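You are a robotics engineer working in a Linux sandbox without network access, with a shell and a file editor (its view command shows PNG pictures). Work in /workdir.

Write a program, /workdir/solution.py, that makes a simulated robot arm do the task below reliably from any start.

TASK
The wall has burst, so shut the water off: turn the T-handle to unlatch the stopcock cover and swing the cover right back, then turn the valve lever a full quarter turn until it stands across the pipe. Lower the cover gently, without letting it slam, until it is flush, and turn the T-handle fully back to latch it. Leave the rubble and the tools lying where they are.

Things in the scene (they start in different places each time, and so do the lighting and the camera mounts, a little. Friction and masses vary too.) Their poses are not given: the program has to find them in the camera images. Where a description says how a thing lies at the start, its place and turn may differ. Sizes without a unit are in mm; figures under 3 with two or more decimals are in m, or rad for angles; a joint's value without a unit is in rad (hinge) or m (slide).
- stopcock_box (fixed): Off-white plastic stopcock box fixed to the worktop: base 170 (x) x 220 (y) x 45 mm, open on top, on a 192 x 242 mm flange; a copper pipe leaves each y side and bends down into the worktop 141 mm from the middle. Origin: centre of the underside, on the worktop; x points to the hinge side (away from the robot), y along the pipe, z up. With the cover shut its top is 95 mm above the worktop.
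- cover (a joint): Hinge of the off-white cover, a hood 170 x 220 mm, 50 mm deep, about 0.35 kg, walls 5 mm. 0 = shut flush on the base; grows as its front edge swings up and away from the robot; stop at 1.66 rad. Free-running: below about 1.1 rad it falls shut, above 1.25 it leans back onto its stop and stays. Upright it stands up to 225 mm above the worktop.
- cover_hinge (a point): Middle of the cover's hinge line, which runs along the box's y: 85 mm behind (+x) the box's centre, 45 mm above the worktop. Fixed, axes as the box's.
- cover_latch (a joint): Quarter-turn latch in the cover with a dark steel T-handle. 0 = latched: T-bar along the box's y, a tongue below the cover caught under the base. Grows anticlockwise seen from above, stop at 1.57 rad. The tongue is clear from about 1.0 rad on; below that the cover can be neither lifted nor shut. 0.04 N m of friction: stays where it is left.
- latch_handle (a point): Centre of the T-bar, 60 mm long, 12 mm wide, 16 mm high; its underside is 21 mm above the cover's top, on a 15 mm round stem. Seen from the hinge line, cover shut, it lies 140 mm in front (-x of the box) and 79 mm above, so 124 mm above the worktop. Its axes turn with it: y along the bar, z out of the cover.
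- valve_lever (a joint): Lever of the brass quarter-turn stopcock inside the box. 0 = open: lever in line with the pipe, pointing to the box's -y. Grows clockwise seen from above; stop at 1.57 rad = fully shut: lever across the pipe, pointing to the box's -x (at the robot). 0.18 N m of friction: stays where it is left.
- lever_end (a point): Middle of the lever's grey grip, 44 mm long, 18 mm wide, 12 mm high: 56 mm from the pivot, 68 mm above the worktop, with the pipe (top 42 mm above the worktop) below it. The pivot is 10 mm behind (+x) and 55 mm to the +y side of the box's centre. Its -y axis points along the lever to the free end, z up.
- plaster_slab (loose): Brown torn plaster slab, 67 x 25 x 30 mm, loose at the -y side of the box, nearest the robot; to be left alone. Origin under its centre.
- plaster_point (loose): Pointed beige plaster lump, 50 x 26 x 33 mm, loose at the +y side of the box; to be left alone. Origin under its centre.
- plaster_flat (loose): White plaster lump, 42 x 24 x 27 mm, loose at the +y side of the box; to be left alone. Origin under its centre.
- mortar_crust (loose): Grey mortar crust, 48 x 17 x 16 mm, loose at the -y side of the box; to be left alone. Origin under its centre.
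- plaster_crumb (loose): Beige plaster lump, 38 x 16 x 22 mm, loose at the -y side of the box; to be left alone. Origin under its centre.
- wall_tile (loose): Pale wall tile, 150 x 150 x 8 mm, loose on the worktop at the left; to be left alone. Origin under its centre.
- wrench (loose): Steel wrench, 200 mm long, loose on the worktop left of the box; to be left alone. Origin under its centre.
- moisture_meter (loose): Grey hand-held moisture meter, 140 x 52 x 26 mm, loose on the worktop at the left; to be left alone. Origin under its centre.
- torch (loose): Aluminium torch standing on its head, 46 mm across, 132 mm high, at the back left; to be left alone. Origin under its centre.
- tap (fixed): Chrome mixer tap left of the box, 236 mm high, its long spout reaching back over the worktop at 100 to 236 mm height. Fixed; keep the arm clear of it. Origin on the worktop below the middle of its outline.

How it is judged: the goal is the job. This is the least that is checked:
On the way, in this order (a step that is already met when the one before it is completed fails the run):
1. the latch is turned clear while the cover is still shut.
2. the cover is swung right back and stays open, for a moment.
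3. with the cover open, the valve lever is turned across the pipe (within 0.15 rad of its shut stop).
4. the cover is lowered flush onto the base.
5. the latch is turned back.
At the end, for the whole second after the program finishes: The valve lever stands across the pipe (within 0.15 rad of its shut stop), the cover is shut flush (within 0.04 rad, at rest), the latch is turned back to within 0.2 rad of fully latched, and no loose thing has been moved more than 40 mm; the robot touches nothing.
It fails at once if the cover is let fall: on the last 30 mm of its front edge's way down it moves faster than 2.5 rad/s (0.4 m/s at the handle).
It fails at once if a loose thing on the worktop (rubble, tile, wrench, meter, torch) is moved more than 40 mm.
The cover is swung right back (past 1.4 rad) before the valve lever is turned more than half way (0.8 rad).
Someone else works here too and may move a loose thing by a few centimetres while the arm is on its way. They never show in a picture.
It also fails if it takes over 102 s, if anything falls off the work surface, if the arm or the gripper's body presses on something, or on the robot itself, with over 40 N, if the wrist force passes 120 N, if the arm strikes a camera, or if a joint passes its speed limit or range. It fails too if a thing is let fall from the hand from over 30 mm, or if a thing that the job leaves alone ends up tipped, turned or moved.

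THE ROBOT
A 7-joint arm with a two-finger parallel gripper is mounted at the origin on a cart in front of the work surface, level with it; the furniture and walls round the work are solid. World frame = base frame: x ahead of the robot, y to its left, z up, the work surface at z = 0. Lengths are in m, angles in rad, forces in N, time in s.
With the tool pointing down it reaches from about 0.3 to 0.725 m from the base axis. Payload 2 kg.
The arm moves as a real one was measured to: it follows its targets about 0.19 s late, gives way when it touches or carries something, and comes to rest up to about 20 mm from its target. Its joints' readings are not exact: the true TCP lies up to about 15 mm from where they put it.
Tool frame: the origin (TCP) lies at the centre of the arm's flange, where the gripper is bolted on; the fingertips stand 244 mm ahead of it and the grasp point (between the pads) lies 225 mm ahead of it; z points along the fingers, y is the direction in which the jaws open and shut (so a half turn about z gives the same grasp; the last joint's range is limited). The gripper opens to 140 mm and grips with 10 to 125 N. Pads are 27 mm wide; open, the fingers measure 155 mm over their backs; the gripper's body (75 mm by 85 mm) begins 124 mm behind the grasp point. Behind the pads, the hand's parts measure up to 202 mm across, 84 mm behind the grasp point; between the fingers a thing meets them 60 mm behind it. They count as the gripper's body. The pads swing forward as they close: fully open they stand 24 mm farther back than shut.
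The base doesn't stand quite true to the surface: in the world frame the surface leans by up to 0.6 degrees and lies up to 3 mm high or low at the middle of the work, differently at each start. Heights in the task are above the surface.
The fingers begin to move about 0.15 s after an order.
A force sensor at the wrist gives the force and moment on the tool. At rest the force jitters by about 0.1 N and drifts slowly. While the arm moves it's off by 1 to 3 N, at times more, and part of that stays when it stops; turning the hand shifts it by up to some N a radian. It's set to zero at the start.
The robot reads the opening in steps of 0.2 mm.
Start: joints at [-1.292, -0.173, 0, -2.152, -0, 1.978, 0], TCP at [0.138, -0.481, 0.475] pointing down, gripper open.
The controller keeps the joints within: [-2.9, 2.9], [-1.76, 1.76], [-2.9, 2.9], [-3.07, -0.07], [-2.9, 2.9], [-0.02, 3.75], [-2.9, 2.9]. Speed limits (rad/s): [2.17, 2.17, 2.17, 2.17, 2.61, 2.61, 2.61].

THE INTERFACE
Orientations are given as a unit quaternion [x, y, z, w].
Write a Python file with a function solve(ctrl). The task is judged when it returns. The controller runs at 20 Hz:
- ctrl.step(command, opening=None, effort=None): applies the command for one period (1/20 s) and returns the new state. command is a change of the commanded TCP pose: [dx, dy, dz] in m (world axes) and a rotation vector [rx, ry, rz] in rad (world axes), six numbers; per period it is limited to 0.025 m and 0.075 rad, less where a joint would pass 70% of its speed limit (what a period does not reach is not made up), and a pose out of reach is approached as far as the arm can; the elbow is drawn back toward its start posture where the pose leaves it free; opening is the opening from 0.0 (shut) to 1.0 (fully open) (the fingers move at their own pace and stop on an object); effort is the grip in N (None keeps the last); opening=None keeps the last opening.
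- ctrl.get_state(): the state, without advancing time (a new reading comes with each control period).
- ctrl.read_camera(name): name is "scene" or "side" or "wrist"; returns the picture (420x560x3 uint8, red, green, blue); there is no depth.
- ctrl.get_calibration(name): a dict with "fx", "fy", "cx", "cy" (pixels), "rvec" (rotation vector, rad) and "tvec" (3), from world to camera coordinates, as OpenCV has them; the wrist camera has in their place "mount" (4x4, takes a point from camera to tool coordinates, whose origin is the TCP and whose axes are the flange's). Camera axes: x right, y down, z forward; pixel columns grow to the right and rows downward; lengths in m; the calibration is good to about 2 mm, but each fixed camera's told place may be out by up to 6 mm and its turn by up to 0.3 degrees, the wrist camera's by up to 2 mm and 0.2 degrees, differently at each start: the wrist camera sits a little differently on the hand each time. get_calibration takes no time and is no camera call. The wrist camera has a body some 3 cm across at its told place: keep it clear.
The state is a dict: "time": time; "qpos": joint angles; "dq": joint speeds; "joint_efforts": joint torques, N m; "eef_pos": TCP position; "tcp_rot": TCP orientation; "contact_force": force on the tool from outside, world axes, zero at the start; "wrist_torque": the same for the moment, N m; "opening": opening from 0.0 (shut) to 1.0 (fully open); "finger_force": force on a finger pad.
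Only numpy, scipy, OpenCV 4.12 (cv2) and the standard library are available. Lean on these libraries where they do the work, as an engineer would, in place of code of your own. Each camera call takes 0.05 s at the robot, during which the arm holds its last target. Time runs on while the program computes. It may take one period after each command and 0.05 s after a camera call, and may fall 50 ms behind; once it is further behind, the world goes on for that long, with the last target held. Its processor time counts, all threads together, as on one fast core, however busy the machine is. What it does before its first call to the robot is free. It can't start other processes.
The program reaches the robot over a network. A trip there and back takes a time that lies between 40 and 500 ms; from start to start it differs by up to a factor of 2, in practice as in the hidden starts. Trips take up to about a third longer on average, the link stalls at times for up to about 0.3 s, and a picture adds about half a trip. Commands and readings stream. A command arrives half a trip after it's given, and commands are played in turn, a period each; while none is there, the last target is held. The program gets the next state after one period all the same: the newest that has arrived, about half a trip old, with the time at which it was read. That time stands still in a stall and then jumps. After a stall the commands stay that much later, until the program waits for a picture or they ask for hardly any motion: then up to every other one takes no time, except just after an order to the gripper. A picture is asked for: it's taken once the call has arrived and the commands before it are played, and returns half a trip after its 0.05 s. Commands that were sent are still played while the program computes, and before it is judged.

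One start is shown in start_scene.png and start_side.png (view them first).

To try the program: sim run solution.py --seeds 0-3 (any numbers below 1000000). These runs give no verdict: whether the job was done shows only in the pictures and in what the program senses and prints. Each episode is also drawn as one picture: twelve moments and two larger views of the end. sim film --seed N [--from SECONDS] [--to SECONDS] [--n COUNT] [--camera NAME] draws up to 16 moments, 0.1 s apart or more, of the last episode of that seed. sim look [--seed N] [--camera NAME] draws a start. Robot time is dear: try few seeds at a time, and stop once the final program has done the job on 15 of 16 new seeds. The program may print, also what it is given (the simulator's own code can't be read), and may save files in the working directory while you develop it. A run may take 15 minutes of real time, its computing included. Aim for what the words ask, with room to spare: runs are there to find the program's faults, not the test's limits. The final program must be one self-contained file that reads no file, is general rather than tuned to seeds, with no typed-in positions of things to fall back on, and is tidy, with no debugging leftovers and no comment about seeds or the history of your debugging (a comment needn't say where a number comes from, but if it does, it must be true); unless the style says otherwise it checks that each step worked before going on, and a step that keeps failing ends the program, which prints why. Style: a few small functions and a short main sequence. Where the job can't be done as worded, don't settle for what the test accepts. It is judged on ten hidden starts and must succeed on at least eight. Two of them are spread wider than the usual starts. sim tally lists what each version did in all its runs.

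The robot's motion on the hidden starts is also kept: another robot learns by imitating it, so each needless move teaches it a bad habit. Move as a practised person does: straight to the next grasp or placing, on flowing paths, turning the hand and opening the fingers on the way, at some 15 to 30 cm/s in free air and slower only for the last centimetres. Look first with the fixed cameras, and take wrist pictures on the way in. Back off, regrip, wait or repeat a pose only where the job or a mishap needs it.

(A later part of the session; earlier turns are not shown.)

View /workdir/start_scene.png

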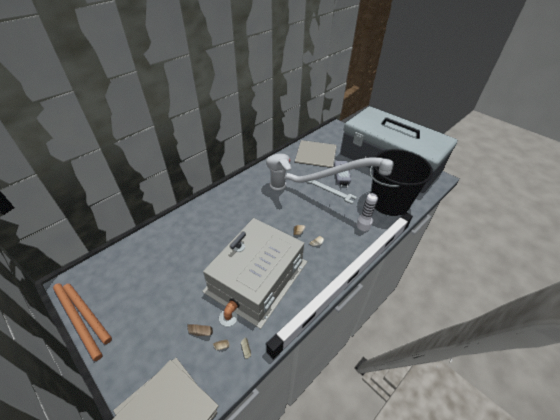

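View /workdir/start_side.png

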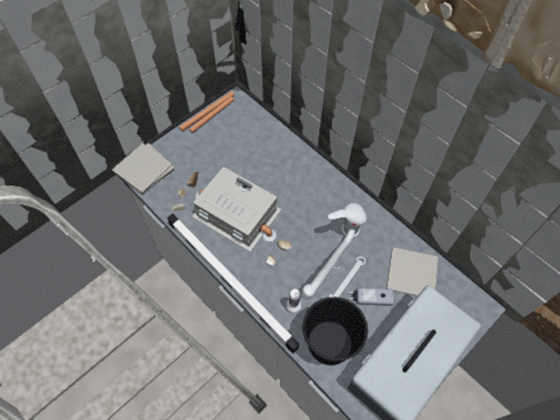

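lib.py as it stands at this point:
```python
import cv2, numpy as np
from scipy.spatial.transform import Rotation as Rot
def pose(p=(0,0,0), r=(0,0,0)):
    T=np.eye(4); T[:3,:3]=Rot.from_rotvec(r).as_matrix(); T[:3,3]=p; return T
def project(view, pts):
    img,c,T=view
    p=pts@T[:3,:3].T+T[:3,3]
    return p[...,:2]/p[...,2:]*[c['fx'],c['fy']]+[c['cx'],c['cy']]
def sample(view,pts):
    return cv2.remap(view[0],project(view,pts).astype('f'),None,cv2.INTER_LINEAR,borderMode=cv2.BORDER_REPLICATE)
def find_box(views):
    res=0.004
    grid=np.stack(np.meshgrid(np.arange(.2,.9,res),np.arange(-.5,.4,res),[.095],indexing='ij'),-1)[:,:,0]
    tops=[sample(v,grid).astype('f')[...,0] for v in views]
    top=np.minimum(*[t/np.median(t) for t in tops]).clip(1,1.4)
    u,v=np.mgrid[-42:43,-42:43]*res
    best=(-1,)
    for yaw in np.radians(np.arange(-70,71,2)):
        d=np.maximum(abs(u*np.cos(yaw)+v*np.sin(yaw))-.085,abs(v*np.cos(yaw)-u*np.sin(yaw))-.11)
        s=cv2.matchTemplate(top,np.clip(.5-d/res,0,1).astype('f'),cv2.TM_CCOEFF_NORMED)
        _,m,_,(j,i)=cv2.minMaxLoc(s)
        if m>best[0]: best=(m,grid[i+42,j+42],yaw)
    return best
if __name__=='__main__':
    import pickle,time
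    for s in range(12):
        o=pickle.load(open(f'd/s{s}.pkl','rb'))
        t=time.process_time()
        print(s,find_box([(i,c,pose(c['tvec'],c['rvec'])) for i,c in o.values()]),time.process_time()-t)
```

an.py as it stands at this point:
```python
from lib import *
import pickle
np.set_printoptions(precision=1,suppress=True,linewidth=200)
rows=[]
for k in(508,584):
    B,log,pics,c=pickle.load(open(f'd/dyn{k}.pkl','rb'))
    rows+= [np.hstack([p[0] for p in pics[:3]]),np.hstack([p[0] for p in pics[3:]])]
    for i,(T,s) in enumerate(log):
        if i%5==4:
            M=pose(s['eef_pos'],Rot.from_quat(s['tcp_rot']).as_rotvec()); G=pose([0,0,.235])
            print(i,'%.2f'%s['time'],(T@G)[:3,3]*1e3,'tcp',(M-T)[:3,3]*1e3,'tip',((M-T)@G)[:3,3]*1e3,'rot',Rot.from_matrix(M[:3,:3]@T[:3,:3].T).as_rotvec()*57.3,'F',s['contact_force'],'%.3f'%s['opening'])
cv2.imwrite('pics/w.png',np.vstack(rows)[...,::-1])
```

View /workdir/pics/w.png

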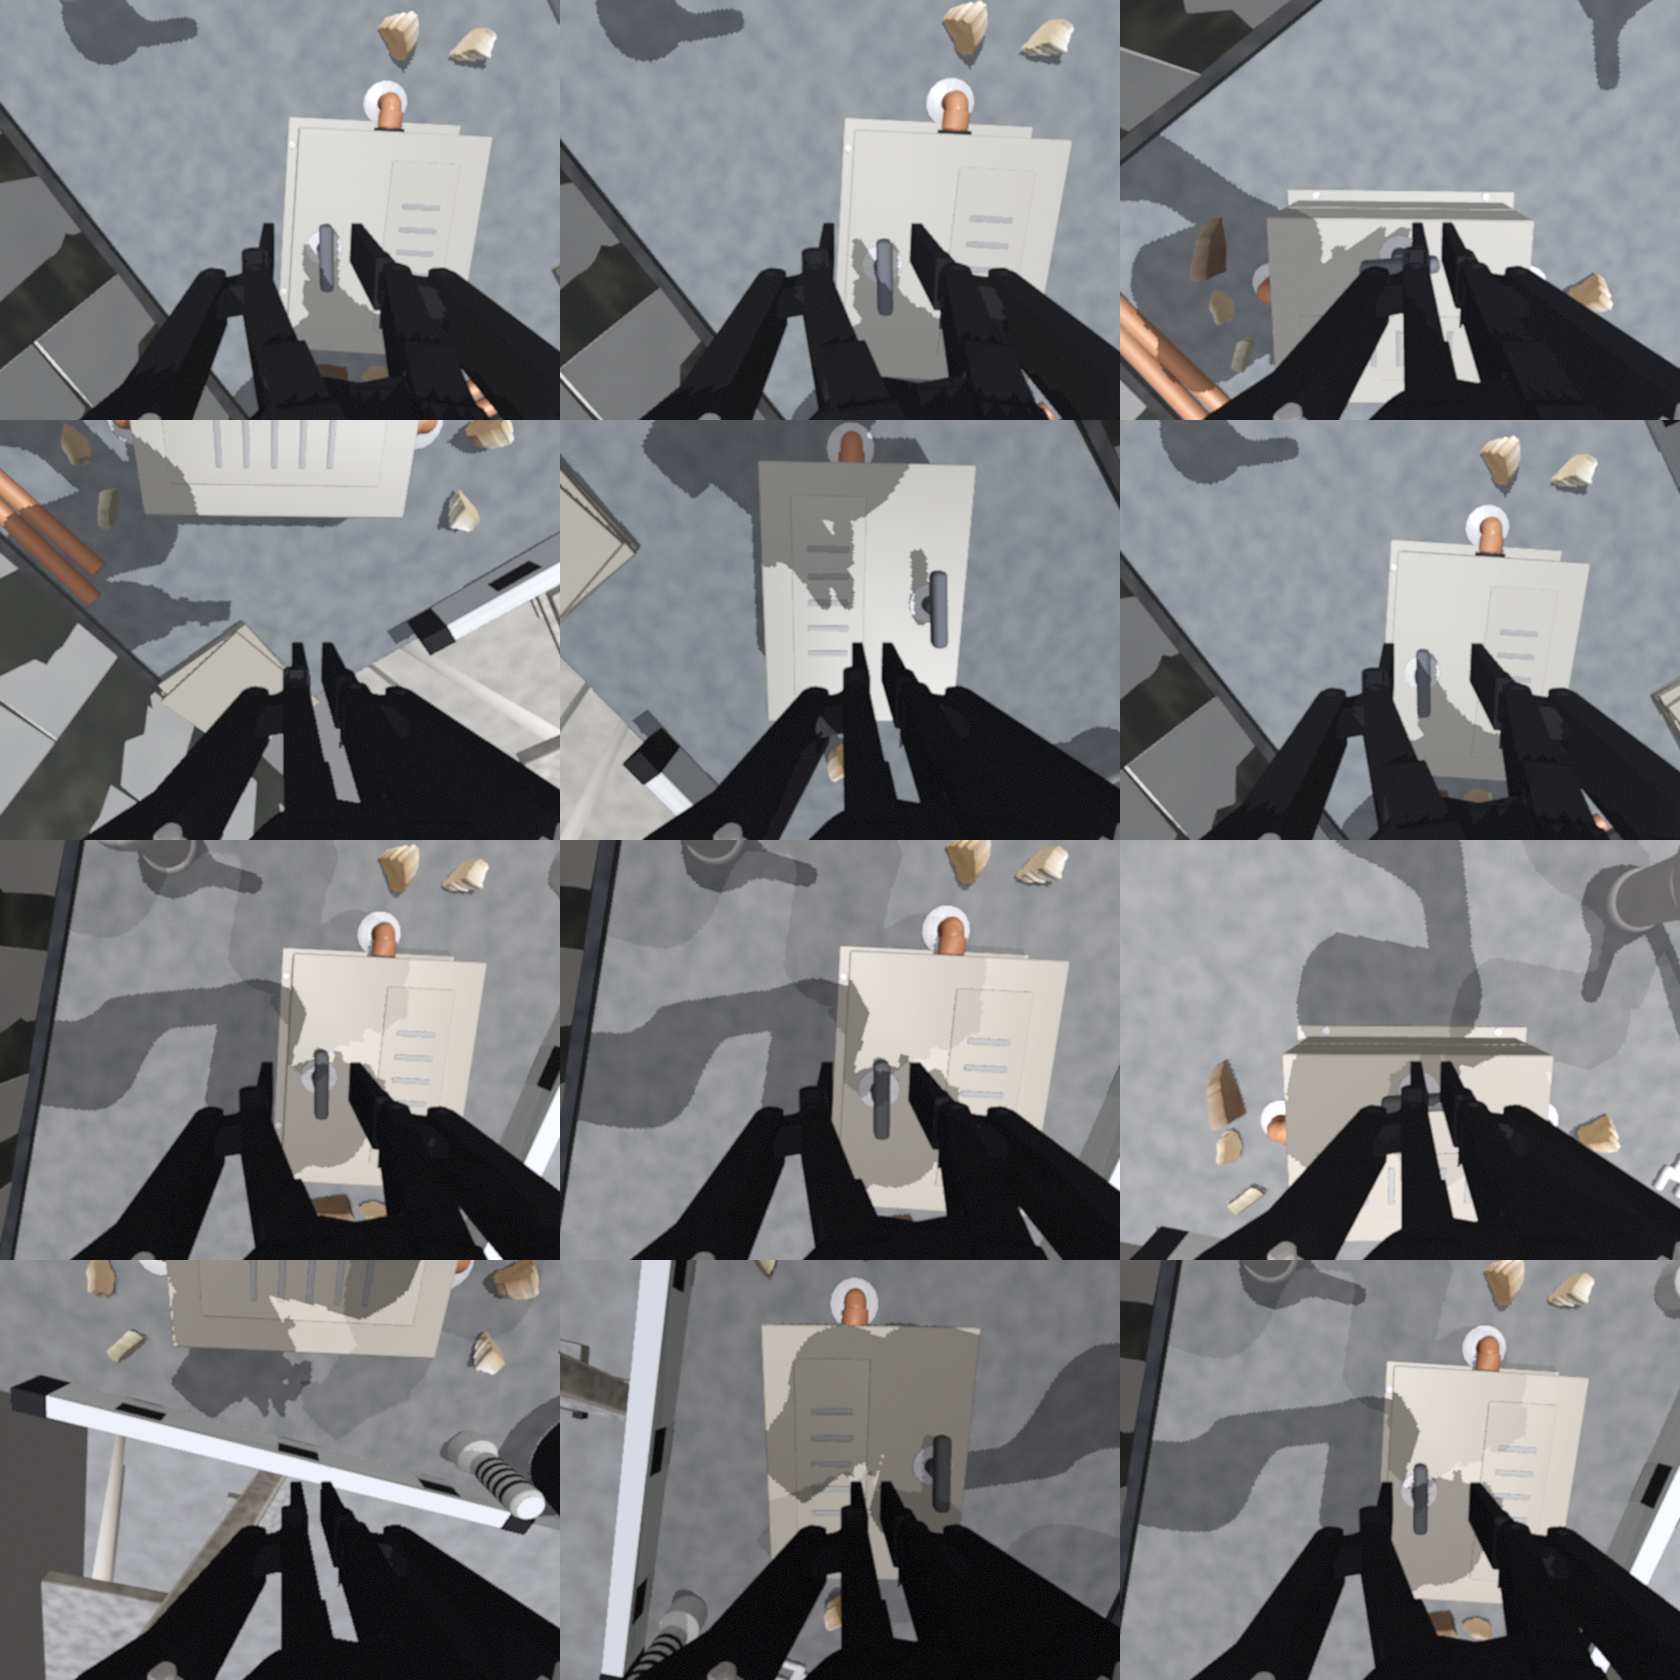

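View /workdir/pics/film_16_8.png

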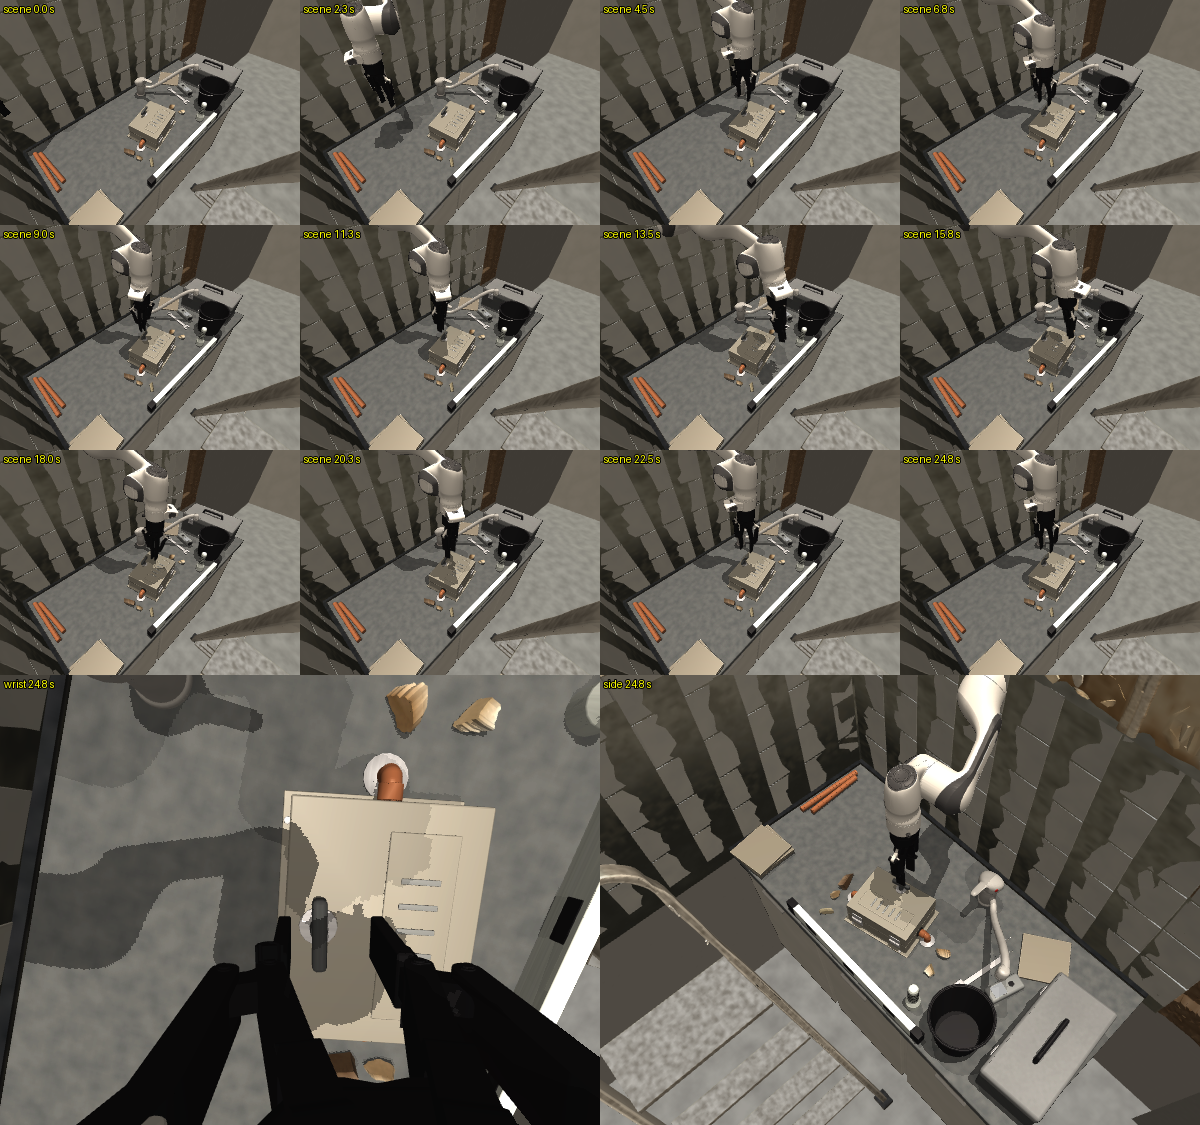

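```bash
cd /workdir; cat > an2.py <<'E'
from lib import *
import pickle
np.set_printoptions(precision=1,suppress=True,linewidth=200)
DH=[(0,.333,0),(0,0,-1),(0,.316,1),(.0825,0,1),(-.0825,.384,-1),(0,0,1),(.088,.107,1)]
def fk(q):
    T=np.eye(4);F=[]
    for (a,d,al),x in zip(DH,q):
        T=T@pose([a,0,0],[al*np.pi/2,0,0])@pose([0,0,d],[0,0,x]);F.append(T)
    F=np.array(F); return T,np.c_[np.cross(F[:,:3,2],T[:3,3]-F[:,:3,3]),F[:,:3,2]].T
def diff(A,B): return np.r_[A[:3,3]-B[:3,3],Rot.from_matrix(A[:3,:3]@B[:3,:3].T).as_rotvec()]
if __name__=='__main__':
  for k in(508,584):
    B,log,pics,c=pickle.load(open(f'd/dyn{k}.pkl','rb'))
    qc=log[0][1]['qpos'].copy();q0=qc.copy()
    for i,(T,s) in enumerate(log):
        for _ in range(3):
            F,J=fk(qc);P=np.linalg.pinv(J); qc=qc+P@diff(T,F)+.05*(np.eye(7)-P@J)@(q0-qc)
        if i in(0,84,129,194,259,324,429):
            M=pose(s['eef_pos'],Rot.from_quat(s['tcp_rot']).as_rotvec())
            F,J=fk(s['qpos'])
            print(i,'fk',diff(M,F)*1e3,'q',s['qpos']*57.3,'err',(s['qpos']-qc)*1e3,'minnorm',np.linalg.pinv(J)@diff(M,T)*1e3)
E
python3 an2.py
```

```text
0 fk [ 0. -0.  0.  0. -0.  0.] q [ -74.    -9.8   -0.  -123.3    0.   113.4    0. ] err [-0.2  0.6 -0.4  0.6 -0.1 -0.  -1.4] minnorm [-0.2  0.6 -0.4  0.7 -0.1 -0.1 -1.4]
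84 fk [ 0. -0.  0.  0. -0.  0.] q [ -35.1  -12.1   19.8 -129.4    5.1  117.1  107. ] err [ 419.6   39.1 -396.   -23.6 -100.     2.1   60.6] minnorm [  3.1 -16.7  -6.6 -20.3  12.8 -11.  -27.2]
129 fk [ 0. -0.  0.  0. -0.  0.] q [ -23.9   -8.2    9.3 -131.5    2.4  122.4  109.1] err [ 557.5   43.8 -543.9    5.2 -102.4  -16.8   60.9] minnorm [  1.1   0.6  -4.7   7.4  13.2 -25.1 -26.9]
194 fk [ 0. -0.  0.  0. -0.  0.] q [ -14.2  -11.    -1.2 -135.4    0.4  123.3   21.8] err [ 559.2   59.6 -538.6   20.2 -142.6   -7.   136.9] minnorm [  0.5  26.2   0.7  22.7  11.8 -16.1  17.4]
259 fk [-0.  0.  0.  0. -0. -0.] q [ -17.8    9.2   -3.  -107.9   -4.7  132.9   19.3] err [ 416.9  -28.3 -437.4  -27.6  121.5    8.   -50.3] minnorm [  3.2 -14.9   2.5 -24.5  10.5  -2.1  20.1]
324 fk [-0. -0.  0.  0. -0. -0.] q [ -20.    -0.1    1.6 -120.7    1.   120.8  -71.6] err [ 441.5   31.5 -440.    15.8   -0.9   16.8   24.6] minnorm [-1.1 27.8 -1.2 16.2 16.  16.4 12.1]
429 fk [-0. -0.  0.  0. -0.  0.] q [ -19.7   -8.8    5.2 -127.4    1.   118.7  109.2] err [ 682.    93.9 -644.2   11.5 -169.2   29.   108.2] minnorm [  0.2  28.1  -2.   15.4  -2.2  13.9 -21.8]
0 fk [ 0. -0.  0.  0. -0.  0.] q [ -74.    -9.8   -0.  -123.3    0.   113.4   -0. ] err [-0.4  1.  -0.5  1.1 -0.1 -0.1 -0.8] minnorm [-0.4  1.  -0.5  1.2 -0.1 -0.1 -0.8]
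84 fk [ 0. -0.  0.  0.  0. -0.] q [ -19.6   -5.1   26.  -122.1    3.   117.1   80. ] err [ 340.9    1.5 -335.6  -24.1  -19.3    2.3   -2.7] minnorm [  0.4 -18.   -4.7 -23.4  17.1   0.3 -30. ]
129 fk [ 0. -0.  0.  0. -0.  0.] q [  -4.2   -1.4   11.1 -123.9    1.3  121.7   81.3] err [ 547.4   10.2 -547.1    6.8   -5.1  -20.5  -13.3] minnorm [ -1.3   1.9  -2.3   7.1  15.8 -21.1 -28.7]
194 fk [ 0. -0.  0.  0.  0.  0.] q [   2.5   -2.7    2.2 -126.2    0.8  122.4   -8.5] err [ 650.3   48.5 -637.6   24.4  -57.4  -14.4   68.1] minnorm [  0.6  27.3   0.7  25.2  10.7 -16.6  17.2]
259 fk [-0. -0.  0.  0.  0. -0.] q [  5.1  19.    2.  -94.3   1.4 129.7  -8.5] err [ 433.3  -64.7 -512.5  -32.2  243.7   15.2 -154.4] minnorm [ -0.7 -15.7  -1.1 -27.8  -7.    1.1  -9.6]
324 fk [-0. -0.  0.  0. -0. -0.] q [   0.8    8.7    5.3 -109.4    0.4  118.3  -96.9] err [ 666.   -19.3 -701.1   18.2  144.5   19.3  -73.2] minnorm [-0.3 29.3  1.2 20.5 20.  11.8 12.8]
429 fk [-0. -0.  0.  0.  0.  0.] q [   6.2   -2.     0.7 -119.8    0.4  118.1   81. ] err [ 784.9   54.6 -771.5   16.   -63.4   19.2   25. ] minnorm [ -1.9  28.2  -3.   17.    6.4  16.6 -27.1]
```

```bash
cd /workdir; cat > solution.py <<'E'
"""Shut the stopcock: unlatch and open its cover, turn the lever, shut and latch the cover.

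A hand pose is (x, y, z, yaw, lean) of the pinch point, in the box's frame. At yaw 0 the jaws
close along the hinge; lean tips the fingers away from the robot. The T-bar is held lightly by
its front half, so that it pivots between the pads while the cover swings.
"""
from collections import deque, namedtuple

import cv2
import numpy as np
from scipy.interpolate import BSpline
from scipy.ndimage import gaussian_filter1d
from scipy.optimize import least_squares
from scipy.spatial.transform import Rotation

DT = 0.05
QUARTER = np.pi / 2
STROKE = 0.140                      # full opening of the jaws
PINCH = 0.234                       # flange to pinch point, 10 mm short of the fingertips
LINKS = [(0, .333, 0), (0, 0, -1), (0, .316, 1), (.0825, 0, 1),
         (-.0825, .384, -1), (0, 0, 1), (.088, .107, 1)]      # a, d, twist in quarter turns
DRAG = np.array([.004, .021, .004, .021, .008, .017, .021])   # friction lag of each joint

TOP = (0.085, 0.110, 0.095)         # half sizes and height of the shut cover's top
FLANGE = (0.096, 0.121, 0.003)
HINGE = np.array([0.085, 0, 0.045])
LATCH = np.array([-0.055, 0, 0.124])
VALVE = np.array([0.010, 0.055, 0.068])
BAR_WIDTH, BAR_HOLD = 0.012, 0.020  # width, and how far from its axis it is held
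LEVER_WIDTH, LEVER_HOLD = 0.018, 0.056
COVER_STOP = 1.66
LEAN = 0.22                         # keeps the open cover in reach and the knuckles off it

View = namedtuple("View", "image lens from_world")


class Failed(Exception):
    """A step of the job did not work."""


def pose(position=(0, 0, 0), rotvec=(0, 0, 0)):
    matrix = np.eye(4)
    matrix[:3, :3] = cv2.Rodrigues(np.array(rotvec, float))[0]
    matrix[:3, 3] = position
    return matrix


def apply(matrix, points):
    return np.asarray(points) @ matrix[:3, :3].T + matrix[:3, 3]


def gap(a, b):
    """Shift and rotation vector that take pose b to pose a."""
    return np.r_[a[:3, 3] - b[:3, 3], Rotation.from_matrix(a[:3, :3] @ b[:3, :3].T).as_rotvec()]


# ---------------------------------------------------------------- seeing

def project(view, points):
    p, lens = apply(view.from_world, points), view.lens
    return p[..., :2] / p[..., 2:] * [lens["fx"], lens["fy"]] + [lens["cx"], lens["cy"]]


def shade(view, points):
    """Log of the red level at a 2-D array of world points."""
    red = np.log(view.image[..., 0] + np.float32(1))
    return cv2.remap(red, project(view, points).astype("f"), None, cv2.INTER_LINEAR)


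def find_box(views):
    """Rough box pose: match the cover's bright top in a plan view made from the pictures."""
    cell, half = 0.004, 42
    plan = np.moveaxis(np.mgrid[0.15:0.95:cell, -0.55:0.45:cell, TOP[2]:1][..., 0], 0, -1)
    shades = [shade(view, plan) for view in views]
    bright = np.min([s - np.median(s[s > np.log(40)]) for s in shades], axis=0).clip(0, 0.35)
    u, v = np.mgrid[-half:half + 1, -half:half + 1] * cell
    matches = []
    for yaw in np.radians(np.arange(-70, 71, 2)):
        c, s = np.cos(yaw), np.sin(yaw)
        outside = np.maximum(abs(u * c + v * s) - TOP[0], abs(v * c - u * s) - TOP[1])
        shape = np.clip(0.5 - outside / cell, 0, 1).astype("f")
        _, score, _, (j, i) = cv2.minMaxLoc(cv2.matchTemplate(bright, shape, cv2.TM_CCOEFF_NORMED))
        matches.append((score, *plan[i + half, j + half, :2], yaw))
    score, x, y, yaw = max(matches)
    if score < 0.6:
        raise Failed("the stopcock box is not to be seen")
    return pose([x, y, 0], [0, 0, yaw])


def outline(view, box):
    """Points on the shut box's silhouette and their outward normals, in the box's frame."""
    corners = np.array([[1, 1, 1], [-1, 1, 1], [-1, -1, 1], [1, -1, 1]])
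    rim = np.linspace(corners, np.roll(corners, -1, axis=0), 44)[2:-2].reshape(-1, 3)
    outward = np.trunc(rim) * [1, 1, 0]
    points, normals = [], []
    for part, other in (TOP, FLANGE), (FLANGE, TOP):
        polygon = project(view, apply(box, corners * other)).astype("f")
        clear = [cv2.pointPolygonTest(polygon, tuple(p), True) < -1
                 for p in project(view, apply(box, rim * part))]
        points.append((rim * part)[clear])
        normals.append(outward[clear])
    return np.vstack(points), np.vstack(normals)


def refine_box(view, box):
    """Box pose as the hand sees it: fit the silhouette to the edges in a wrist picture."""
    def moved(x):
        return box @ pose(LATCH + x[:3], x[3:]) @ pose(-LATCH)

    def misfit(x):
        off = ((project(view, apply(moved(x), points)) - edges) * across).sum(axis=1)
        return np.r_[off, x / [.02, .02, .01, .01, .01, .05]]

    x = np.zeros(6)
    for reach in 0.030, 0.012, 0.005, 0.003:
        points, normals = outline(view, moved(x))
        steps = np.arange(-reach, reach, 0.0002)[:, None]
        lines = apply(moved(x), points[:, None] + steps * normals[:, None])
        levels = shade(view, lines)
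        levels[levels < np.log(36)] = np.nan                    # the black fingers
        fall = np.nan_to_num(-gaussian_filter1d(levels, 4, order=1))
        seen = fall.max(axis=1) > 0.008
        points, pixels = points[seen], project(view, lines[seen])
        edges = pixels[np.arange(len(points)), fall[seen].argmax(axis=1)]
        across = pixels[:, -1] - pixels[:, 0]
        across /= np.linalg.norm(across, axis=1, keepdims=True)
        fit = least_squares(misfit, x, loss="cauchy", f_scale=200 * reach, x_scale=0.01, max_nfev=12)
        x = fit.x
    if np.sum(abs(fit.fun[:-6]) < 1) < 0.45 * len(seen):
        raise Failed("the box's outline does not fit the wrist picture")
    return moved(x * [1, 1, 1, 0, 0, 1])
E
cat > vt.py <<'E'
import pickle,time,sys
src=open('solution.py').read().replace("    if np.sum(abs(fit.fun","    DBG.append((x,np.sum(abs(fit.fun[:-6])<1),len(seen),edges,fit.fun[:-6]))\n    if 0 and np.sum(abs(fit.fun")
DBG=[];exec(src)
np.set_printoptions(precision=1,suppress=True,linewidth=200)
ims=[]
for k in(508,584):
    B,log,pics,c=pickle.load(open(f'd/dyn{k}.pkl','rb'))
    for i in(0,1,4,5):
        im,s=pics[i]; M=pose(s['eef_pos'],Rotation.from_quat(s['tcp_rot']).as_rotvec())
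        v=View(im,c,np.linalg.inv(M@c['mount']));t=time.process_time();b=refine_box(v,B);d=DBG[-1]
        print(k,i,d[0]*1e3,d[1:3],time.process_time()-t)
        im=im.copy()
        for e,r in zip(d[3],d[4]): cv2.circle(im,tuple(np.round(e).astype(int)),1,(0,255,0) if abs(r)<1 else (255,0,0),-1)
        P=project(v,apply(b,LATCH+np.array([[1,1,0],[1,-1,0],[-1,-1,0],[-1,1,0]])*[.006,.03,0]))
        cv2.polylines(im,[np.round(P*16).astype(int)],True,(255,255,0),1,cv2.LINE_AA,4); ims.append(im[:,150:])
cv2.imwrite('pics/w.png',np.vstack([np.hstack(ims[:4]),np.hstack(ims[4:])])[...,::-1])
E
python3 vt.py
```

View /workdir/pics/w.png

```text
508 0 [  7.  -22.    4.7  -0.1 -26.8 -33.5] (np.int64(121), 173) 0.04325259800000003
508 1 [  7.  -20.7   4.8  -0.6 -24.1 -33.9] (np.int64(101), 175) 0.043564372999999934
508 4 [  6.6 -16.2   2.9  -2.  -38.9 -33.3] (np.int64(112), 160) 0.03869211299999997
508 5 [  6.9 -21.1   4.7   2.  -27.5 -34. ] (np.int64(98), 171) 0.034979092000000156
584 0 [  5.7  -3.7   7.6 -16.6 -14.4 -34.1] (np.int64(112), 172) 0.037716325000000106
584 1 [  5.2  -3.2   7.3 -12.3 -23.2 -30.5] (np.int64(101), 172) 0.03868497900000012
584 4 [   2.4    0.2    1.6   -2.6 -110.1  -27.4] (np.int64(83), 165) 0.03528982199999997
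584 5 [  5.7  -3.2   7.5 -12.1 -20.2 -33.2] (np.int64(106), 170) 0.035656608999999895
```

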